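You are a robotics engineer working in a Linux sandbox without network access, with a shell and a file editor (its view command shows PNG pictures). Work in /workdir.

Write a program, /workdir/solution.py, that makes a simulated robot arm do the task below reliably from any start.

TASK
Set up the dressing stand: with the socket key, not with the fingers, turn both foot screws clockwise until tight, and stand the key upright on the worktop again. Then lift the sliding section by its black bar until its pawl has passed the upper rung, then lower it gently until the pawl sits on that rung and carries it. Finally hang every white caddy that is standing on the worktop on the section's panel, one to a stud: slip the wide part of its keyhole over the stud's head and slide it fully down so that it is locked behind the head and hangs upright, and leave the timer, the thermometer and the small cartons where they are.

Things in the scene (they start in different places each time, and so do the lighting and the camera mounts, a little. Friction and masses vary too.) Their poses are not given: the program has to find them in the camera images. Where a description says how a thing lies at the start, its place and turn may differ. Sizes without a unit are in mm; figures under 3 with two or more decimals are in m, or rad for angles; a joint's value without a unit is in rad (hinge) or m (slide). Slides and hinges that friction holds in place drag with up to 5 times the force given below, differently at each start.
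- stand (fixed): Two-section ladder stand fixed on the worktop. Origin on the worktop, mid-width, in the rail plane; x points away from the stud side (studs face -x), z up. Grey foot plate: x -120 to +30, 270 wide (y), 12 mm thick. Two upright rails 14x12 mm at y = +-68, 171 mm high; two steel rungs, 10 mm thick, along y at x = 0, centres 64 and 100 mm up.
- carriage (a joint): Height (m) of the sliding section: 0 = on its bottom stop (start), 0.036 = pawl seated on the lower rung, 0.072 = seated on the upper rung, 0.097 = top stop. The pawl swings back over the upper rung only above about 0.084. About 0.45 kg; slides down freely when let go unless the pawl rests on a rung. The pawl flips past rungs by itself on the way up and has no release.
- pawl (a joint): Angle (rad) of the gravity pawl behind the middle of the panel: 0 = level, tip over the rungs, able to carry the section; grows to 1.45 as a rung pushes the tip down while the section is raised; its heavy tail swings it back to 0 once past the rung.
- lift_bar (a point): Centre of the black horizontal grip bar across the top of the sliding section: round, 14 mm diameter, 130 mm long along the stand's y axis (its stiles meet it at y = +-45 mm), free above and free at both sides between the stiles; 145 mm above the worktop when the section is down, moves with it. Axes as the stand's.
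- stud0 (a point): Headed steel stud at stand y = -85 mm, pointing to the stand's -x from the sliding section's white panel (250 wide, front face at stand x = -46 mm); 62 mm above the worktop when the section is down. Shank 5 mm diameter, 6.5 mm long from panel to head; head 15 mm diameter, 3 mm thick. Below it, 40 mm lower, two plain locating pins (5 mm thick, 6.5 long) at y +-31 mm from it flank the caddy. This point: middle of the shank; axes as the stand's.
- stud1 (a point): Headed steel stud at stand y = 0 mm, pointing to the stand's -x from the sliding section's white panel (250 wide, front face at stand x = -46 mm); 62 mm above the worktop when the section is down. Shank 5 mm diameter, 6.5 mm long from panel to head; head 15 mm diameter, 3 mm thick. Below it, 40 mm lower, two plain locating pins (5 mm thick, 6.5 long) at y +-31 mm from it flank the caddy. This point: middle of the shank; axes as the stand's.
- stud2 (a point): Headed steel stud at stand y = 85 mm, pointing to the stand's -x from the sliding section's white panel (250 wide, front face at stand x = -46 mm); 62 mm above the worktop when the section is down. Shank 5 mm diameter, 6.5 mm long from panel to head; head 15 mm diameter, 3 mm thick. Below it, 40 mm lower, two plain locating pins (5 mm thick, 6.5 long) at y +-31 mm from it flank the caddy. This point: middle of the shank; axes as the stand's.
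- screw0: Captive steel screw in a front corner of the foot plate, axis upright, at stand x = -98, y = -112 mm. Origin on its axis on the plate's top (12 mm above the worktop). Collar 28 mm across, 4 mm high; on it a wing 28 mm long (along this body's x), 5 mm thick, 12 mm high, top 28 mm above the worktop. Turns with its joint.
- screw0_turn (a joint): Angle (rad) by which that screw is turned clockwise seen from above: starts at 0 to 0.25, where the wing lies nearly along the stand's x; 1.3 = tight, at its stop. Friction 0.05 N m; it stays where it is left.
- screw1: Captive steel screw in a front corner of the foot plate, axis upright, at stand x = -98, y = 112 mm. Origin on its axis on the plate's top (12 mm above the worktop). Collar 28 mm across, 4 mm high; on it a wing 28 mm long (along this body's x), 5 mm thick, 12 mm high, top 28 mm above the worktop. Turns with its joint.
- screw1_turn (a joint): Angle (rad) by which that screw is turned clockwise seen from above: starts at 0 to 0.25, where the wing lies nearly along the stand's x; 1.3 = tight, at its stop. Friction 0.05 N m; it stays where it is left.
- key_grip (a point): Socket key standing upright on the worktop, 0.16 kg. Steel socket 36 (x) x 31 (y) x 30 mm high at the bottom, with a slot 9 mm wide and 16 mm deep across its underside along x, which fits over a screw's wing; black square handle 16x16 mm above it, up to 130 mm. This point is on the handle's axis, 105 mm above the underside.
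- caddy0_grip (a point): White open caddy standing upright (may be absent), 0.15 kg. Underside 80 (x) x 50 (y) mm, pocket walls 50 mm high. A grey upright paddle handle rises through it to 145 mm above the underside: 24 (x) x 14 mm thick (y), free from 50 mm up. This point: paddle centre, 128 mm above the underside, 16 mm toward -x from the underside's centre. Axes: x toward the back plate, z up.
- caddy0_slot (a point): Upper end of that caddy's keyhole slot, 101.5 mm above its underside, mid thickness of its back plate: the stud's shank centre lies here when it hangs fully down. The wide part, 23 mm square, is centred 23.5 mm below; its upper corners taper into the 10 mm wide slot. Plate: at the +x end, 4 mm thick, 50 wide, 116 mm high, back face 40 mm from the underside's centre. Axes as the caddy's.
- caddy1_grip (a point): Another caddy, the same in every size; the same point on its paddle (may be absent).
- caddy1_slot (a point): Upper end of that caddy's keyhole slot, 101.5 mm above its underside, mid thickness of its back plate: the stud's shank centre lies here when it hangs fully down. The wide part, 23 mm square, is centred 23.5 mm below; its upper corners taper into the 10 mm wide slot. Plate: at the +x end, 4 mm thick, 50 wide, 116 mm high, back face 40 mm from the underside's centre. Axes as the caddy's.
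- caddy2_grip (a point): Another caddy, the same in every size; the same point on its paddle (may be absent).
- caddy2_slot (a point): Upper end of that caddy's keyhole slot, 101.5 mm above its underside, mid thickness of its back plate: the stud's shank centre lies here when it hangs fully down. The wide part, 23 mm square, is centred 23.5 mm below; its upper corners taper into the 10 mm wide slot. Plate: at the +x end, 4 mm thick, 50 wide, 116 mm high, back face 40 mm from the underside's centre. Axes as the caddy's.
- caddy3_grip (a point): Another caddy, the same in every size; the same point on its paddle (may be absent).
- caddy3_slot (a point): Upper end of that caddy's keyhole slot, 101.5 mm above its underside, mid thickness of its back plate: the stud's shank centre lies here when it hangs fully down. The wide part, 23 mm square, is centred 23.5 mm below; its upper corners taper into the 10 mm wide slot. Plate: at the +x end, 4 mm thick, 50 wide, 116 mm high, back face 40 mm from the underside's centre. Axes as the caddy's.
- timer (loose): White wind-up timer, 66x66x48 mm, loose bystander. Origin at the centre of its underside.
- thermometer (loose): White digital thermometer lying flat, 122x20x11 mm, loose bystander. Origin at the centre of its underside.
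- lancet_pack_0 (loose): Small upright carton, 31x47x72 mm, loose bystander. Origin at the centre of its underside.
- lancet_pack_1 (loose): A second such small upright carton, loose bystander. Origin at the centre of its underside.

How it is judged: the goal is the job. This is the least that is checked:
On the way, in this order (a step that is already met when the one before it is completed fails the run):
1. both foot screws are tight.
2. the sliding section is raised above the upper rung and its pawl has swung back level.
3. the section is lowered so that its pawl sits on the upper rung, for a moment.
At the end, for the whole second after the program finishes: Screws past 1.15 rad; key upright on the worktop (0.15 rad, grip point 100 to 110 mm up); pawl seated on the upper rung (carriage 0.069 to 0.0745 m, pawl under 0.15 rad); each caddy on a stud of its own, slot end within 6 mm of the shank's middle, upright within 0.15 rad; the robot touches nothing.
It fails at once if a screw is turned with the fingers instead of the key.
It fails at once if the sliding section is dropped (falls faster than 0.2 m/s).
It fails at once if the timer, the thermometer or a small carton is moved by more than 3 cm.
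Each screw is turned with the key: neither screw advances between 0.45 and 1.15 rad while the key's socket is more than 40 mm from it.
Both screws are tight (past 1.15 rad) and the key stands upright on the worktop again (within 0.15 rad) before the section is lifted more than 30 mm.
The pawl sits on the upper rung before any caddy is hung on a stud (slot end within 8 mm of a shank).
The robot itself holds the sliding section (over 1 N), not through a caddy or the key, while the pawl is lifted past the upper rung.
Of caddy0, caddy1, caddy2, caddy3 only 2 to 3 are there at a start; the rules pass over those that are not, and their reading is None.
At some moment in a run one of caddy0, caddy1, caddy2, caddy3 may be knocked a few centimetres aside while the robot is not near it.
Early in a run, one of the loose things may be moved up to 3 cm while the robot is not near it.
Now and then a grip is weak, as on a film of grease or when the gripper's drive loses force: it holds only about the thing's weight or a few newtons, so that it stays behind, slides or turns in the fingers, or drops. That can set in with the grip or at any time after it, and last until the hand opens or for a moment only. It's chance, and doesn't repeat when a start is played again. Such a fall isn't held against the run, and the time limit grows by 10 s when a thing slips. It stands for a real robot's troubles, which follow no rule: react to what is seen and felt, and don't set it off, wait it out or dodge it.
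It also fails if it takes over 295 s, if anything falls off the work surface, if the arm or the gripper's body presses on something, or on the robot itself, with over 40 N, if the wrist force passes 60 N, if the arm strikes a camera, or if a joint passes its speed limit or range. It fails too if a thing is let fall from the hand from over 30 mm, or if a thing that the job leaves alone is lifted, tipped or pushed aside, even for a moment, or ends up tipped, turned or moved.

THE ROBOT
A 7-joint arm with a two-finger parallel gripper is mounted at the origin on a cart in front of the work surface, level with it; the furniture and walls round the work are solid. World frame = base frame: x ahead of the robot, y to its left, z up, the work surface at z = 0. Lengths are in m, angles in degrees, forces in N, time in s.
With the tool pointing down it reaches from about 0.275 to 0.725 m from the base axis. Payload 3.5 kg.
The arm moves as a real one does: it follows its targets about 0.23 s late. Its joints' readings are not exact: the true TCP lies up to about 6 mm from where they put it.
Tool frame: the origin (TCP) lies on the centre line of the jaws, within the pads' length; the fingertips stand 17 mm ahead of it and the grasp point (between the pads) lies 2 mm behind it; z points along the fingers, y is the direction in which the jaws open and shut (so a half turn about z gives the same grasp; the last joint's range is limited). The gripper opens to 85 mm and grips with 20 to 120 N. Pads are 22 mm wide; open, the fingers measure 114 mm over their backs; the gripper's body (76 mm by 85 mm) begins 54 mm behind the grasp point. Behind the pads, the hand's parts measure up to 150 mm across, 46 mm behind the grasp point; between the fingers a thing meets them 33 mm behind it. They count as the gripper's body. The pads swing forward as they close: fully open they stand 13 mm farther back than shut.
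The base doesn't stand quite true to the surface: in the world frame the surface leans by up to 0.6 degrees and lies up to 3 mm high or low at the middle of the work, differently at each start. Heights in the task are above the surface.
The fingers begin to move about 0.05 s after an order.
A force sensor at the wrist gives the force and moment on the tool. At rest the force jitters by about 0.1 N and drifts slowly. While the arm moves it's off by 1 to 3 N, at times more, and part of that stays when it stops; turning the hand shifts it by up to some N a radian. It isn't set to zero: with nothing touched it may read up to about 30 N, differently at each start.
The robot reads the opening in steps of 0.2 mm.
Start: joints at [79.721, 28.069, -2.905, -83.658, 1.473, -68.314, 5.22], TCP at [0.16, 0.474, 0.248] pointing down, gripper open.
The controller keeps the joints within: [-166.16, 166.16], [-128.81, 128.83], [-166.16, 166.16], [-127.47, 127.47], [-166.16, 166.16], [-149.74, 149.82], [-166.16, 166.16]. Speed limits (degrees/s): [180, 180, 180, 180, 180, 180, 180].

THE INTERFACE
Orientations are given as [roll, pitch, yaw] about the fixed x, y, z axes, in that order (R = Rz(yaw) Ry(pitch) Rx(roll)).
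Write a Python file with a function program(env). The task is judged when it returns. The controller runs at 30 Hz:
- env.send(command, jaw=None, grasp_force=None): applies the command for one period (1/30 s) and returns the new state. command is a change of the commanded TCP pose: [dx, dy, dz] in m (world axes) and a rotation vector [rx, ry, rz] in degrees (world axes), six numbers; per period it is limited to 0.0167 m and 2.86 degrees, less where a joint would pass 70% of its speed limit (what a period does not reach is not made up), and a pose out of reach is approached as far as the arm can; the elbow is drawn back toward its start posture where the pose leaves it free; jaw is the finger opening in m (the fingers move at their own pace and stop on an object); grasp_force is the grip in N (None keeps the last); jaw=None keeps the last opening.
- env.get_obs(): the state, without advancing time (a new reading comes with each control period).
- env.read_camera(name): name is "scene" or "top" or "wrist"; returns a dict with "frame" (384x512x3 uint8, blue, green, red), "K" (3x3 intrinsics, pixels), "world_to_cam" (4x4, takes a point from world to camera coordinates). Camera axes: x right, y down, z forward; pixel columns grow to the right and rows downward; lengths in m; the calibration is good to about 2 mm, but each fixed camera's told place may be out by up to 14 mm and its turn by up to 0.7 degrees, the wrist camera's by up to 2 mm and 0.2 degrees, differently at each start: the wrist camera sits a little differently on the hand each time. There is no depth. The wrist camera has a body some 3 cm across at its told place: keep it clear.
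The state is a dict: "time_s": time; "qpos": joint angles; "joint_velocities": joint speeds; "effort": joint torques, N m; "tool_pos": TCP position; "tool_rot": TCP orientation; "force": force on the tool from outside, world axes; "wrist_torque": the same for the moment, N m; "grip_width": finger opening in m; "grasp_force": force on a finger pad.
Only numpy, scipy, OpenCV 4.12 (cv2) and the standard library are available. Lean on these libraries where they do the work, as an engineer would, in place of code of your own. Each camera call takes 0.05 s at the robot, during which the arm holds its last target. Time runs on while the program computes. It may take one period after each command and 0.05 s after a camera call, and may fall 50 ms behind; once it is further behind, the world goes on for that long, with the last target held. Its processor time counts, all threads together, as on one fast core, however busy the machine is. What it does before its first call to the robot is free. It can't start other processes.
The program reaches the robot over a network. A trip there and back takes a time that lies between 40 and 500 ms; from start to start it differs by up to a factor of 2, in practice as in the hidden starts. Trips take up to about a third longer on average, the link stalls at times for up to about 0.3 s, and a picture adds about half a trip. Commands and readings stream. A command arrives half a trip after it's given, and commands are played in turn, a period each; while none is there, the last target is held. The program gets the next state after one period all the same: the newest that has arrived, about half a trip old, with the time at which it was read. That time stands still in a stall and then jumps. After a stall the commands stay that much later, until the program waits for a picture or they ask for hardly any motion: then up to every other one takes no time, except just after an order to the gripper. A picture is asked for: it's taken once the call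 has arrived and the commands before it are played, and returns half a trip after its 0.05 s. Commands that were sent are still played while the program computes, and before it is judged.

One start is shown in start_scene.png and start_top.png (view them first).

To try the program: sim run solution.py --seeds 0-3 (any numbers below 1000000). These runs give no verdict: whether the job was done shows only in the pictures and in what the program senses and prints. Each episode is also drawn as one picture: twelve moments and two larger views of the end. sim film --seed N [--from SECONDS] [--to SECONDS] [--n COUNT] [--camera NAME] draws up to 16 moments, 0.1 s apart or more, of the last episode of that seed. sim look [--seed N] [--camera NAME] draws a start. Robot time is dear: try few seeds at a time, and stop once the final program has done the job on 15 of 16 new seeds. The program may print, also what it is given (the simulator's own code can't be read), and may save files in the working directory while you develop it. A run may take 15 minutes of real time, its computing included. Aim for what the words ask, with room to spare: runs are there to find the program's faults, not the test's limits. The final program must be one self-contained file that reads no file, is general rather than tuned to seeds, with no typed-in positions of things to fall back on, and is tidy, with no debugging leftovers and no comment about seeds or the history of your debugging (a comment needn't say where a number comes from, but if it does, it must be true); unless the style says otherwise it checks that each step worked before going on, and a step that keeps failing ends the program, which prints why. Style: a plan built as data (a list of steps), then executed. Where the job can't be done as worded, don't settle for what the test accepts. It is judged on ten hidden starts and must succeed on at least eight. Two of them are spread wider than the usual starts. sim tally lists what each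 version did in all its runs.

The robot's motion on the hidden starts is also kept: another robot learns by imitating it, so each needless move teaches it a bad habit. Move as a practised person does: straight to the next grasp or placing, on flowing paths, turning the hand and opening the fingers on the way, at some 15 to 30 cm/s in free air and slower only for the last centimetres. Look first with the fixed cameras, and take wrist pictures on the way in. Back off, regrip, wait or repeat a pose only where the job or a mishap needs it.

View /workdir/start_scene.png

View /workdir/start_top.png

```bash
cd /workdir; ls -la; sim --help; sim run --help; sim look --help; sim film --help; nproc; python3 -c "import numpy, scipy, cv2; print(numpy.__version__, scipy.__version__, cv2.__version__)"
```

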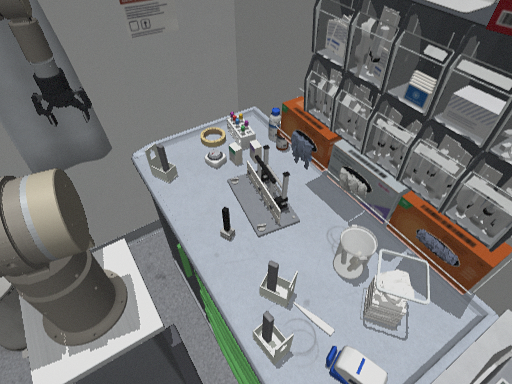

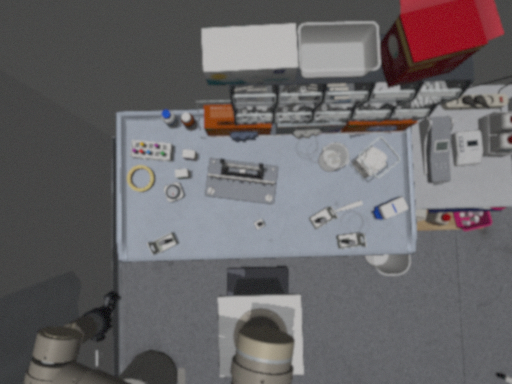

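```text
total 652
drwxr-xr-x  3 agent agent   4096 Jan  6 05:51 .
drwxr-xr-x 23 root  root    4096 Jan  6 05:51 ..
drwxr-xr-x  2 agent agent   4096 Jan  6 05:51 pics
-rw-r--r--  1 agent agent 362746 Jan  1  1970 start_scene.png
-rw-r--r--  1 agent agent 287174 Jan  1  1970 start_top.png
usage: sim [-h] {run,look,film,tally} ...

positional arguments:
  {run,look,film,tally}

options:
  -h, --help            show this help message and exit
usage: sim run [-h] [--seeds SEEDS] [--film] program

positional arguments:
  program

options:
  -h, --help     show this help message and exit
  --seeds SEEDS
  --film
usage: sim look [-h] [--seed SEED] [--camera CAMERA]

options:
  -h, --help       show this help message and exit
  --seed SEED
  --camera CAMERA
usage: sim film [-h] [--seed SEED] [--from START] [--to STOP] [--n N]
                [--camera CAMERA]

options:
  -h, --help       show this help message and exit
  --seed SEED
  --from START
  --to STOP
  --n N
  --camera CAMERA
4
2.3.5 1.16.1 4.12.0
```

```bash
cd /workdir; mkdir -p d; cat > probe.py <<'E'
import numpy as np, cv2, pickle, time, os
def program(env):
    o=env.get_obs(); print(o)
    out={'obs':o}
    for n in ['scene','top','wrist']:
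        c=env.read_camera(n); out[n]=c
        print(n,c.keys(),c['K'],c['world_to_cam'],np.linalg.inv(c['world_to_cam']), env.get_obs()['time_s'])
    k=len(os.listdir('/workdir/d'))
    pickle.dump(out,open(f'/workdir/d/start{k}.pkl','wb'))
    for i in range(10):
        print(env.send([0]*6)['time_s'])
E
time sim run probe.py --seeds 0; ls d pics; sim look --seed 1; sim look --seed 1 --camera wrist; sim tally
```

```text
seed 0: ran (2.18 s)
  peaks (forces smoothed over 0.04 s; joint_speed as a share of its limit): {'wrist_N': 0.07, 'joint_speed': 0.0}
  printed:
    {'time_s': 0.0, 'qpos': array([ 79.72205389,  28.07183206,  -2.8019721 , -84.02864476,
             1.53024202, -68.31150611,   5.21981349]), 'joint_velocities': array([-0.08405115, -0.07934189, -0.0422292 , -0.0320697 ,  0.07691397,
            0.27882227,  0.03341128]), 'effort': array([ 2.34762388e-02, -7.54283353e+01, -7.49783282e+00,  2.28206150e+01,
           -1.97823248e+00, -6.67287981e-02,  6.16040892e-03]), 'tool_pos': array([0.15778146, 0.47139045, 0.24605369]), 'tool_rot': array([-179.93474796,    0.38495223,   71.45544401]), 'force': array([  9.26835058,  18.11113052, -30.35511149]), 'wrist_torque': array([ 0.46568324, -0.56555927, -0.1979082 ]), 'grasp_force': 0.0, 'grip_width': 0.085324}
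    scene dict_keys(['frame', 'K', 'world_to_cam']) [[318.40115853   0.         254.42391921]
     [  0.         318.40115853 196.15118331]
     [  0.           0.           1.        ]] [[ 0.84743762 -0.52989743 -0.03252988 -0.43386209]
     [-0.39924013 -0.59569857 -0.69695806  0.28905402]
     [ 0.34993828  0.60361572 -0.71637369  0.84610676]
     [ 0.          0.          0.          1.        ]] [[ 0.84743762 -0.39924013  0.34993828  0.18698788]
     [-0.52989743 -0.59569857  0.60361572 -0.56843668]
     [-0.03252988 -0.69695806 -0.71637369  0.79347367]
     [ 0.          0.          0.          1.        ]] 0.125
    top dict_keys(['frame', 'K', 'world_to_cam']) [[393.42663342   0.         253.24433682]
     [  0.         393.42663342 196.00465269]
     [  0.           0.           1.        ]] [[-0.003008   -0.99998451 -0.00468259  0.03611969]
     [-0.99738172  0.00333845 -0.07223964  0.5559765 ]
     [ 0.07225416  0.00445304 -0.99737631  1.4864116 ]
     [ 0.          0.          0.          1.        ]] [[-0.003008   -0.99738172  0.07225416  0.44723002]
     [-0.99998451  0.00333845  0.00445304  0.02764399]
     [-0.00468259 -0.07223964 -0.99737631  1.5228444 ]
     [ 0.          0.          0.          1.        ]] 0.2917
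    wrist dict_keys(['frame', 'K', 'world_to_cam']) [[366.19157478   0.         256.11411958]
     [  0.         366.19157478 187.71469731]
     [  0.           0.           1.        ]] [[ 0.94818303 -0.31771984 -0.00174712  0.01793896]
     [-0.3042647  -0.90958446  0.28298252  0.44102952]
     [-0.09149831 -0.26778764 -0.95912347  0.51902509]
     [ 0.          0.          0.          1.        ]] [[ 0.94818303 -0.3042647  -0.09149831  0.16467022]
     [-0.31771984 -0.90958446 -0.26778764  0.54584167]
     [-0.00174712  0.28298252 -0.95912347  0.37303684]
     [ 0.          0.          0.          1.        ]] 0.4667
    0.5
    0.525
    0.5667
    0.6
    0.6333
    0.6667
    0.7
    0.7333
    0.7667
    0.8
seed 0 drawn, picture: /workdir/pics/film_1_0.png
1 run
d:
start0.pkl

pics:
film_1_0.png
picture: /workdir/pics/look_1.png
picture: /workdir/pics/look_2.png
version 1, probe.py: 1 runs, on seeds 0; peak wrist force 0 N, highest fall 0 mm, largest shift of a thing to be left alone 0 mm
The program as it stands hasn't run.

real	0m14.494s
user	0m0.029s
sys	0m0.012s
```

View /workdir/pics/film_1_0.png

View /workdir/pics/look_1.png

View /workdir/pics/look_2.png

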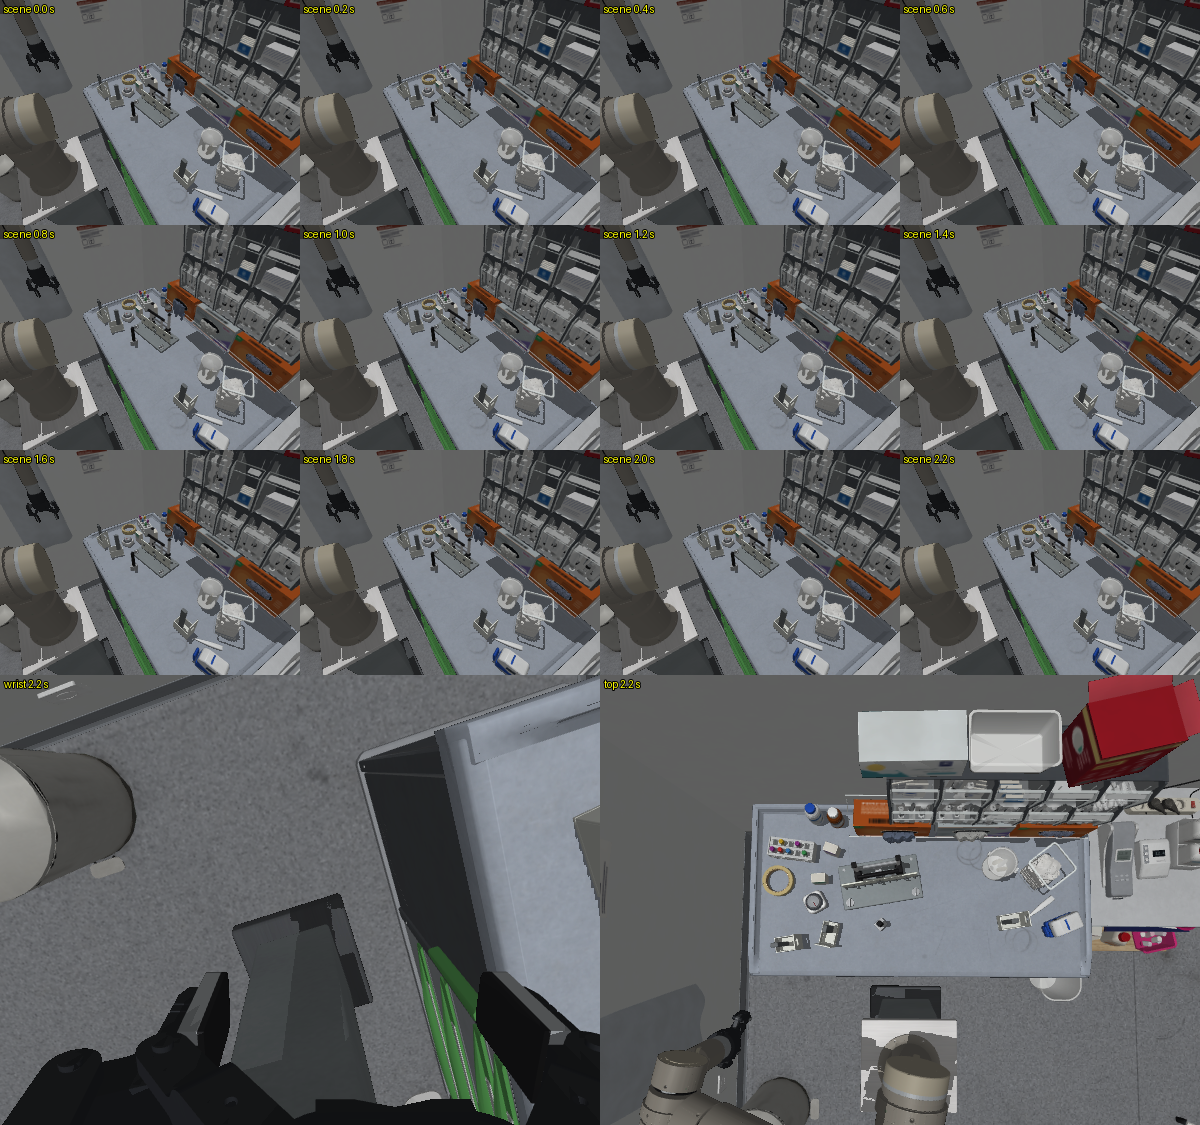

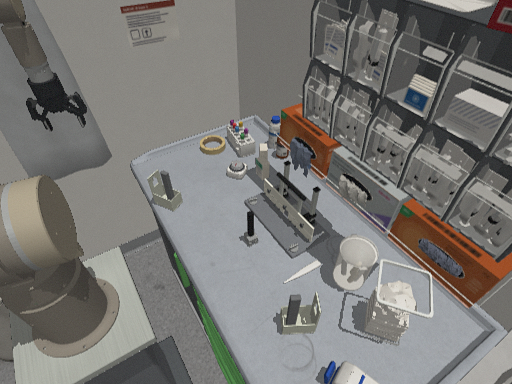

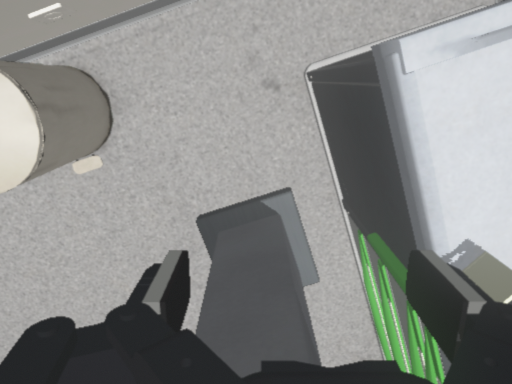

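```bash
cd /workdir; cat > probe.py <<'E'
import numpy as np, cv2, pickle, time, os
def program(env):
    o=env.get_obs()
    out={'obs':o}
    for n in ['scene','top','wrist']:
        out[n]=env.read_camera(n)
    k=int(abs(out['top']['world_to_cam'][0,3])*1e7)
    print(k, env.get_obs()['time_s'])
    pickle.dump(out,open(f'/workdir/d/s_{k}.pkl','wb'))
E
rm d/*; time sim run probe.py --seeds 0-15 > log.txt; python3 - <<'E'
import re,os
t=open('/workdir/log.txt').read()
for s,k,tt in re.findall(r'seed (\d+): ran.*?printed:\s+(\d+) ([\d.]+)',t,re.S):
    os.rename(f'/workdir/d/s_{k}.pkl',f'/workdir/d/start{s}.pkl'); print(s,tt)
E
cat > mont.py <<'E'
import pickle,cv2,numpy as np
ims=[]
for s in range(16):
    d=pickle.load(open(f'd/start{s}.pkl','rb'))
    c=d['top']
    # rectify onto z=0
    P=c['K']@c['world_to_cam'][:3]
    H=P[:,[0,1,3]]@np.array([[0,-.0025,0.85],[-.0025,0,0.6],[0,0,1]])
    im=cv2.warpPerspective(c['frame'],H,(480,260),flags=cv2.INTER_CUBIC|cv2.WARP_INVERSE_MAP)
    cv2.putText(im,str(s),(5,20),0,.7,(0,255,255),2)
    ims.append(im)
    print(s,np.linalg.inv(d['scene']['world_to_cam'])[:3,3].round(3),np.linalg.inv(c['world_to_cam'])[:3,3].round(3),d['obs']['tool_pos'].round(3),d['wrist']['K'].round(1).ravel()[[0,2,5]])
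cv2.imwrite('m.png',np.vstack([np.hstack(ims[i:i+4]) for i in range(0,16,4)]))
E
python3 mont.py
```

View /workdir/m.png

```text
0 0.4667
1 0.4
2 0.5667
3 0.3917
4 0.4833
5 0.45
6 0.4
7 0.4
8 0.475
9 0.3917
10 0.6
11 0.5417
12 0.6
13 0.4083
14 0.5
15 0.4
0 [ 0.187 -0.568  0.793] [0.447 0.028 1.523] [0.158 0.471 0.246] [366.2 256.1 187.7]
1 [ 0.213 -0.543  0.792] [0.449 0.029 1.51 ] [0.158 0.474 0.248] [366.2 256.1 187.7]
2 [ 0.178 -0.563  0.789] [0.427 0.006 1.546] [0.158 0.471 0.246] [366.2 256.1 187.7]
3 [ 0.184 -0.547  0.792] [0.429 0.013 1.537] [0.158 0.471 0.246] [366.2 256.1 187.7]
4 [ 0.202 -0.535  0.824] [0.45  0.028 1.506] [0.158 0.471 0.246] [366.2 256.1 187.7]
5 [ 0.198 -0.538  0.786] [0.418 0.011 1.534] [0.158 0.474 0.248] [366.2 256.1 187.7]
6 [ 0.212 -0.531  0.822] [0.433 0.005 1.544] [0.158 0.474 0.248] [366.2 256.1 187.7]
7 [ 0.167 -0.557  0.781] [0.429 0.021 1.509] [0.158 0.474 0.244] [366.2 256.1 187.7]
8 [ 0.179 -0.539  0.81 ] [0.422 0.028 1.535] [0.158 0.474 0.248] [366.2 256.1 187.7]
9 [ 0.184 -0.525  0.794] [0.431 0.029 1.537] [0.158 0.474 0.244] [366.2 256.1 187.7]
10 [ 0.179 -0.539  0.793] [0.441 0.01  1.543] [0.158 0.474 0.244] [366.2 256.1 187.7]
11 [ 0.17  -0.535  0.807] [0.408 0.028 1.507] [0.158 0.471 0.246] [366.2 256.1 187.7]
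12 [ 0.196 -0.538  0.803] [0.408 0.025 1.54 ] [0.158 0.474 0.248] [366.2 256.1 187.7]
13 [ 0.192 -0.542  0.792] [0.45  0.009 1.523] [0.158 0.471 0.246] [366.2 256.1 187.7]
14 [ 0.187 -0.539  0.788] [0.409 0.033 1.511] [0.158 0.474 0.244] [366.2 256.1 187.7]
15 [ 0.164 -0.556  0.775] [ 0.423 -0.004  1.51 ] [0.158 0.474 0.248] [366.2 256.1 187.7]

real	0m31.098s
user	0m0.039s
sys	0m0.004s
```

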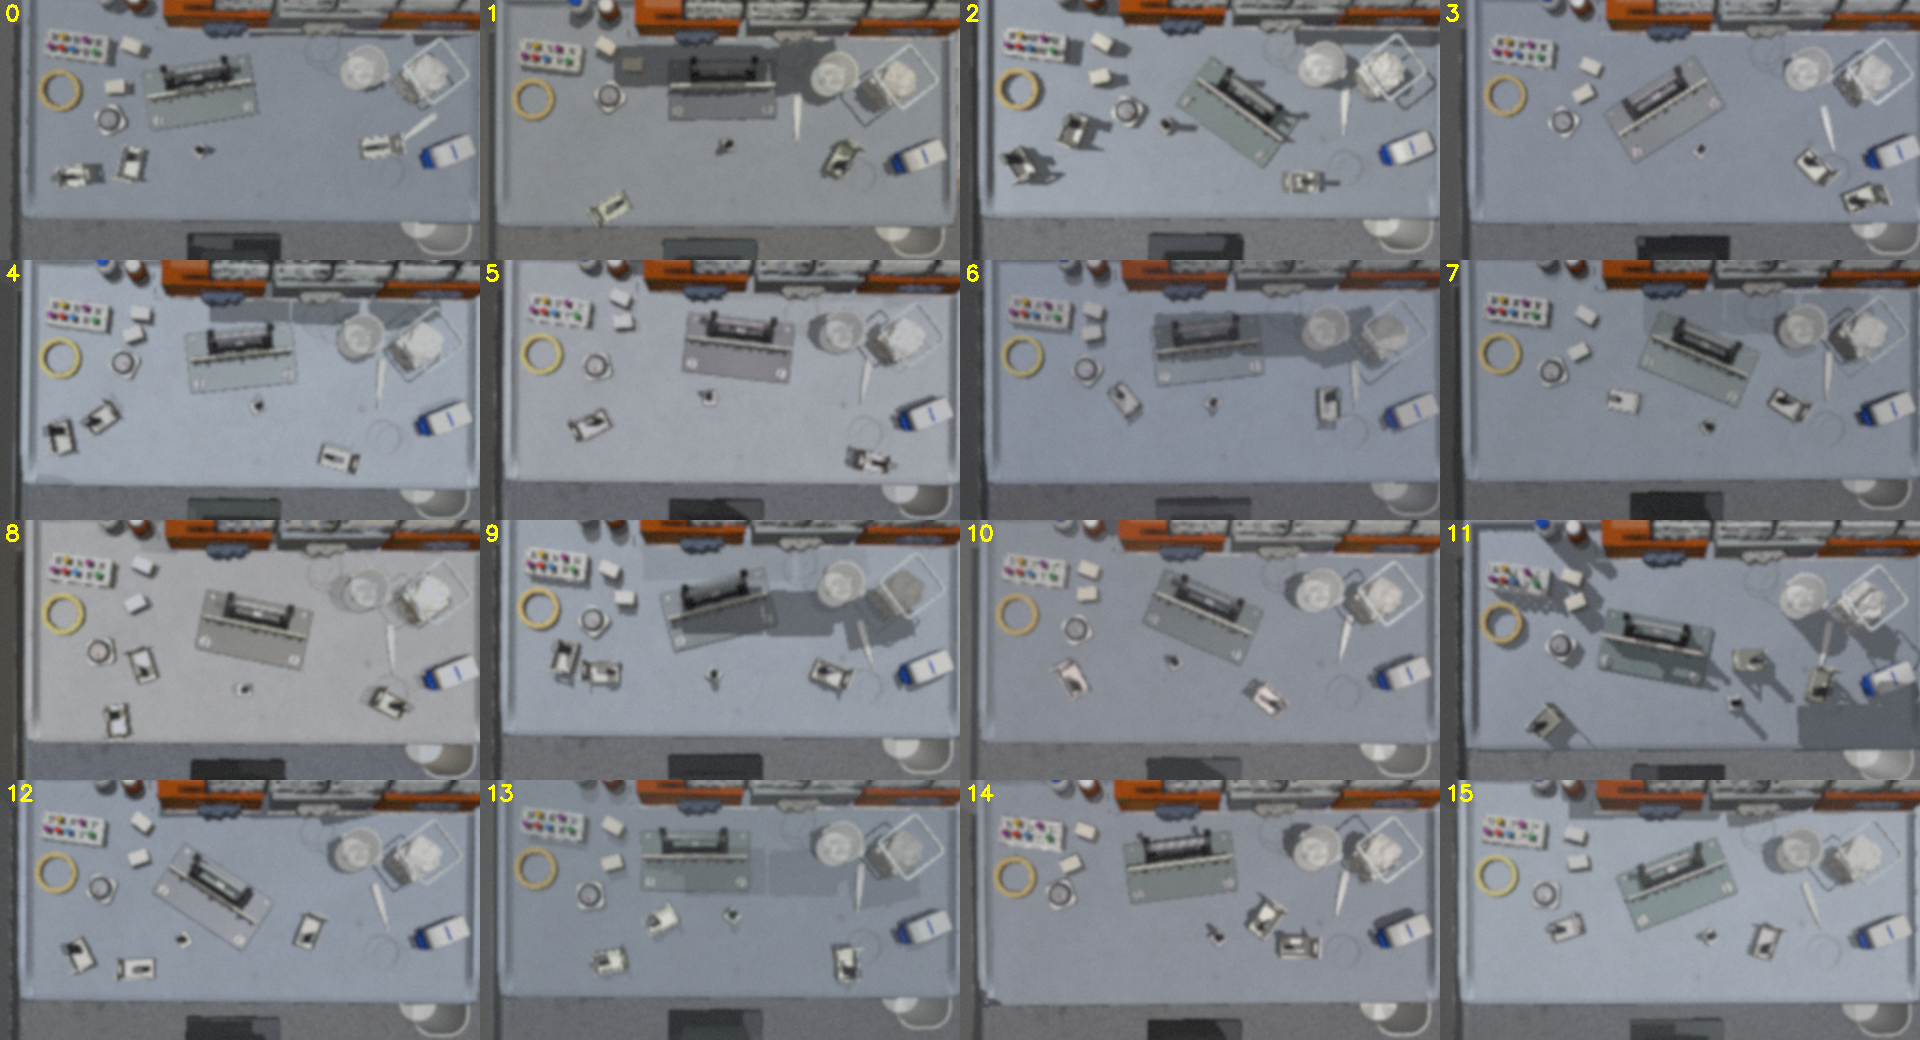

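```bash
cd /workdir; cat > mont.py <<'E'
import pickle,cv2,numpy as np
ims=[]
for s in [0,2,4,9,11,14]:
    d=pickle.load(open(f'd/start{s}.pkl','rb'))
    im=cv2.resize(d['scene']['frame'][90:,100:420],None,fx=2,fy=2,interpolation=cv2.INTER_CUBIC)
    cv2.putText(im,str(s),(5,20),0,.7,(0,255,255),2)
    ims.append(im)
cv2.imwrite('m.png',np.vstack([np.hstack(ims[i:i+3]) for i in range(0,6,3)]))
E
python3 mont.py
```

View /workdir/m.png

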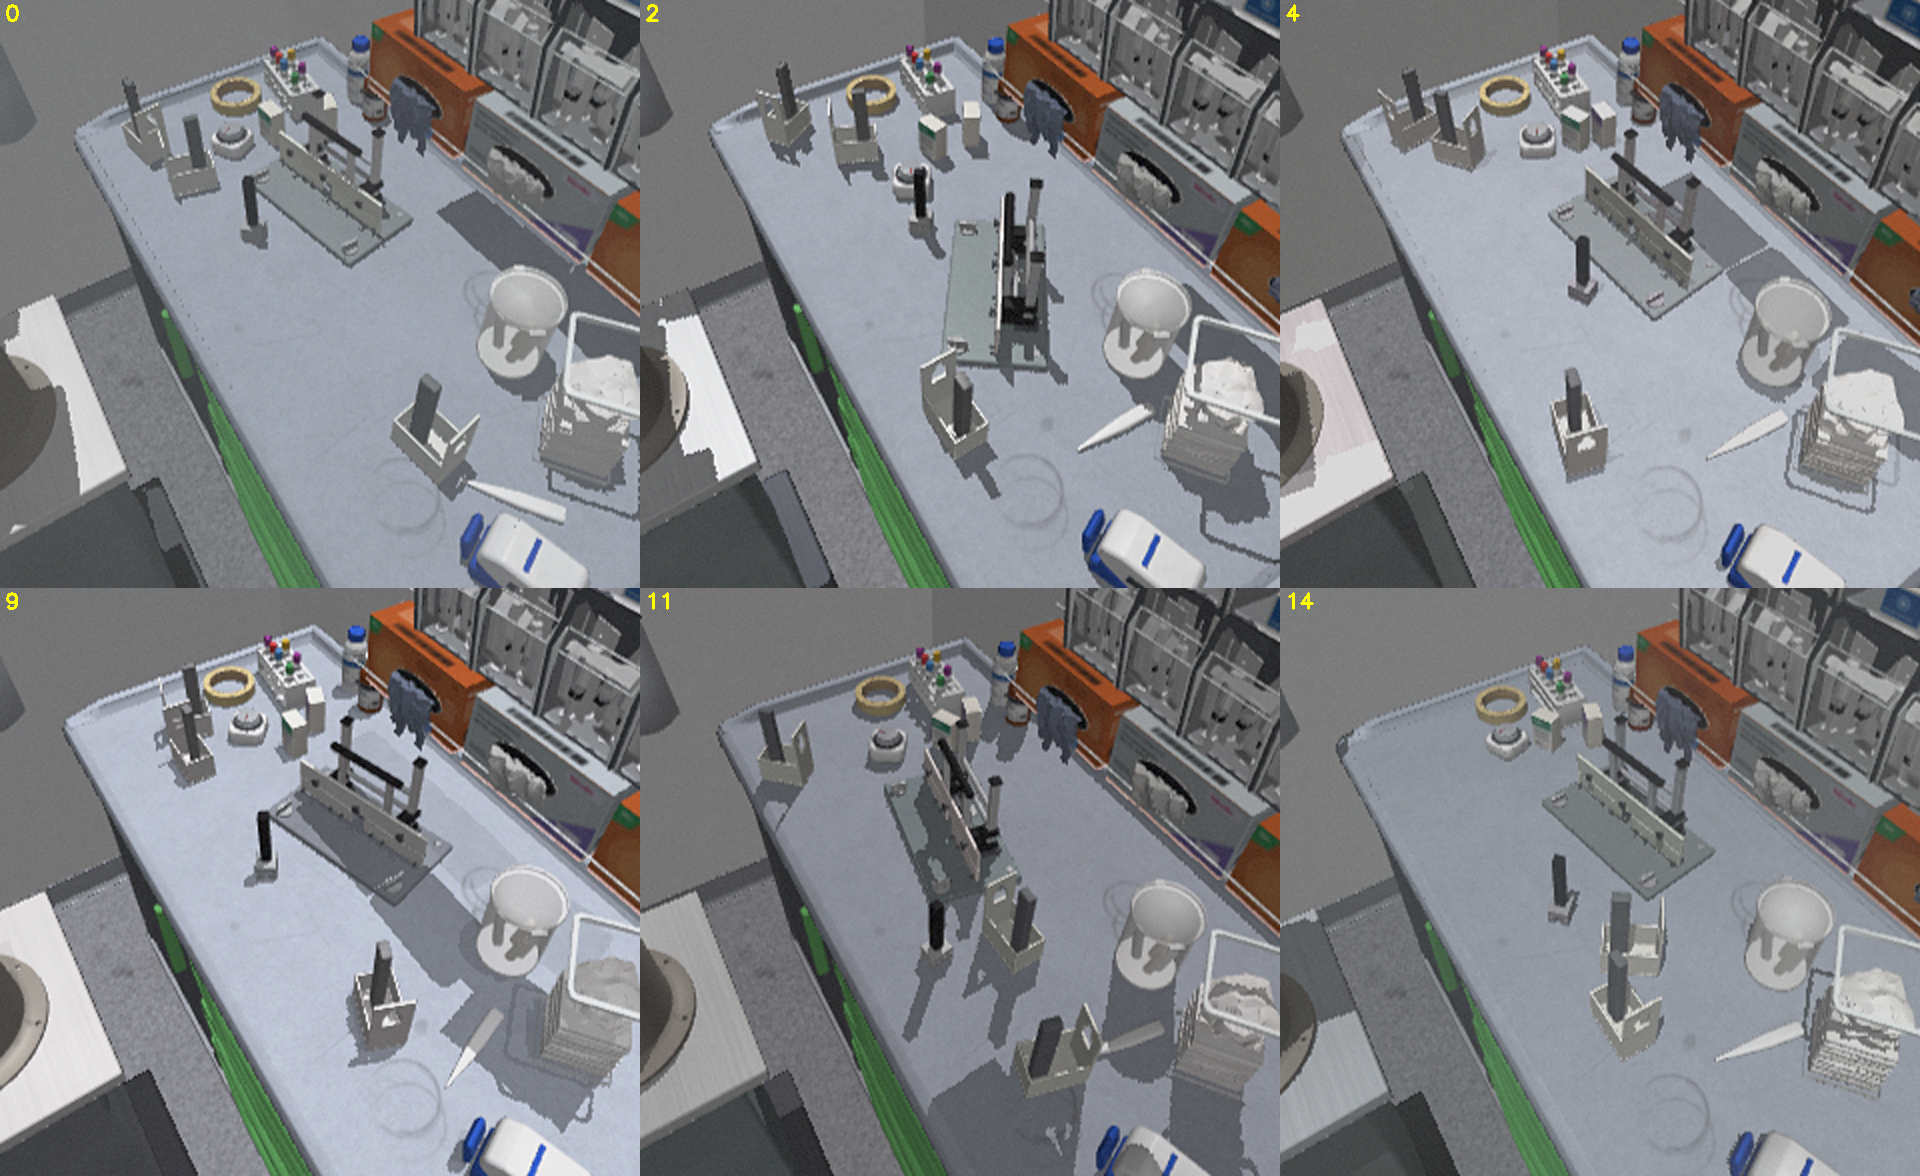

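```bash
cd /workdir; cat > explore.py <<'E'
import numpy as np, cv2, pickle, time, os
from scipy.spatial.transform import Rotation as Rot
def program(env):
    o=env.get_obs()
    log=[];pics=[]
    st={'p':o['tool_pos'].copy(),'yaw':o['tool_rot'][2]}
    R0=Rot.from_euler('xyz',o['tool_rot'],degrees=True)
    def send(d,**k):
        o=env.send(d,**k); log.append((st['p'].copy(),st['yaw'],o)); return o
    def move(p,yaw,v=0.25,jaw=None):
        p=np.array(p,float); d=p-st['p']; dy=yaw-st['yaw']
        n=int(max(np.linalg.norm(d)/v*1.5,abs(dy)/80*1.5,0.3)*30)
        s=np.linspace(0,1,n+1); s=s*s*(3-2*s)
        for ds in np.diff(s):
            st['p']=st['p']+d*ds; st['yaw']+=dy*ds
            send(list(d*ds)+[0,0,dy*ds],jaw=jaw)
        for i in range(18): o=send([0]*6)
        c=env.read_camera('wrist'); pics.append((c,env.get_obs()))
        print(p,yaw,(o['tool_pos']-p).round(4),o['tool_rot'].round(2),o['qpos'].round(1),o['force'].round(1))
    move([.28,.34,.24],10)
    move([.28,.34,.19],10)
    move([.27,.45,.19],90)
    move([.47,.09,.25],0)
    move([.47,.09,.18],0)
    move([.55,.09,.23],8)
    move([.55,.20,.20],8)
    move([.57,-.02,.20],8,jaw=0.03)
    move([.62,.09,.23],8,jaw=0.0)
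    move([.64,.09,.23],98,jaw=0.085)
    move([.64,.09,.23],-82)
    move([.55,.09,.23],8)
    move([.47,-.33,.22],-85)
    move([.47,-.33,.22],60)
    move([.47,-.33,.22],110)
    pickle.dump((log,pics),open(f'/workdir/d/ex0.pkl','wb'))
E
time sim run explore.py --seeds 0; python3 - <<'E'
import pickle,cv2,numpy as np
log,pics=pickle.load(open('/workdir/d/ex0.pkl','rb'))
ims=[c['frame'] for c,o in pics]
while len(ims)%4: ims.append(ims[0]*0)
cv2.imwrite('/workdir/m.png',np.vstack([np.hstack(ims[i:i+4]) for i in range(0,len(ims),4)]))
E
```

View /workdir/m.png

```text
seed 0: ran (35.1 s)
  peaks (forces smoothed over 0.04 s; joint_speed as a share of its limit): {'wrist_N': 1.6, 'joint_speed': 0.42}
  printed:
    [0.28 0.34 0.24] 10 [0.0011 0.0027 0.0016] [1.7997e+02 8.0000e-02 1.0020e+01] [ 69.7  26.9 -17.1 -90.1   8.5 -64.3  40.6] [ 14.   14.1 -30.5]
    [0.28 0.34 0.19] 10 [0.0015 0.0029 0.0029] [-1.7992e+02  3.0000e-02  9.9200e+00] [ 67.7  29.3 -14.3 -95.3   8.4 -56.4  40.6] [ 14.1  14.2 -30.6]
    [0.27 0.45 0.19] 90 [0.0022 0.0021 0.0023] [1.7996e+02 2.0000e-02 8.9880e+01] [ 61.   31.7   6.4 -86.8  -3.8 -61.7 -21.7] [  7.2  18.2 -30.5]
    [0.47 0.09 0.25] 0 [0.0022 0.0032 0.0024] [-1.7998e+02 -3.0000e-02  0.0000e+00] [ 27.3  30.  -14.8 -82.5   7.9 -68.4  11.5] [ 14.2  13.1 -30.2]
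    [0.47 0.09 0.18] 0 [0.0019 0.0028 0.0029] [-1.7995e+02 -2.0000e-02 -7.0000e-02] [ 25.4  33.3 -11.6 -89.7   7.6 -57.7  11.6] [ 14.1  13.  -30. ]
    [0.55 0.09 0.23] 8 [0.0009 0.0025 0.0018] [1.7999e+02 3.0000e-02 7.9300e+00] [ 16.7  36.5  -2.5 -72.2   1.6 -71.3   6.2] [ 13.9  13.8 -30.2]
    [0.55 0.2  0.2 ] 8 [0.002  0.0016 0.0027] [ 1.80e+02 -3.00e-02  7.89e+00] [ 24.9  40.6   1.3 -69.4  -0.9 -70.   18.2] [ 14.1  13.7 -30.4]
    [ 0.57 -0.02  0.2 ] 8 [0.0018 0.0034 0.0022] [-179.99   -0.      7.99] [  3.5  38.6   0.8 -73.2  -0.5 -68.2  -3.7] [ 14.   14.  -30.2]
    [0.62 0.09 0.23] 8 [0.0015 0.0016 0.0023] [1.7999e+02 1.0000e-02 7.9000e+00] [ 10.   43.5   7.5 -57.5  -5.3 -79.3   8.6] [ 14.5  13.9 -30.3]
    [0.64 0.09 0.23] 98 [0.0018 0.0021 0.0023] [1.7999e+02 3.0000e-02 9.7860e+01] [  2.9  42.9  21.8 -57.8 -14.9 -81.6 -76.4] [  6.4  18.1 -30.4]
    [0.64 0.09 0.23] -82 [0.0017 0.0026 0.0022] [ 1.7998e+02  2.0000e-02 -8.2030e+01] [ 13.6  50.   -1.2 -46.6   0.9 -83.4  94.7] [ 10.    6.4 -30.3]
    [0.55 0.09 0.23] 8 [0.0011 0.0019 0.0026] [1.7996e+02 3.0000e-02 7.8800e+00] [  9.7  32.7   9.1 -77.2  -5.3 -70.6  11.3] [ 13.6  14.  -30.3]
    [ 0.47 -0.33  0.22] -85 [0.0023 0.0035 0.0011] [ 1.7994e+02  7.0000e-02 -8.4880e+01] [-25.2  41.1  -7.6 -67.1   5.3 -72.1  52.3] [  9.5   6.3 -30.2]
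    [ 0.47 -0.33  0.22] 60 [0.0015 0.0018 0.0031] [1.799e+02 6.000e-02 5.973e+01] [-39.5  33.   17.1 -78.   -9.9 -70.3 -81.5] [ 10.6  18.2 -29.9]
    [ 0.47 -0.33  0.22] 110 [0.0016 0.0024 0.0025] [-1.7999e+02  1.0000e-02  1.0983e+02] [ -40.    32.9   17.8  -78.3  -10.2  -70.3 -131.2] [  5.5  17.6 -30.3]
seed 0 drawn, picture: /workdir/pics/film_18_0.png
1 run

real	0m51.466s
user	0m0.029s
sys	0m0.005s
```

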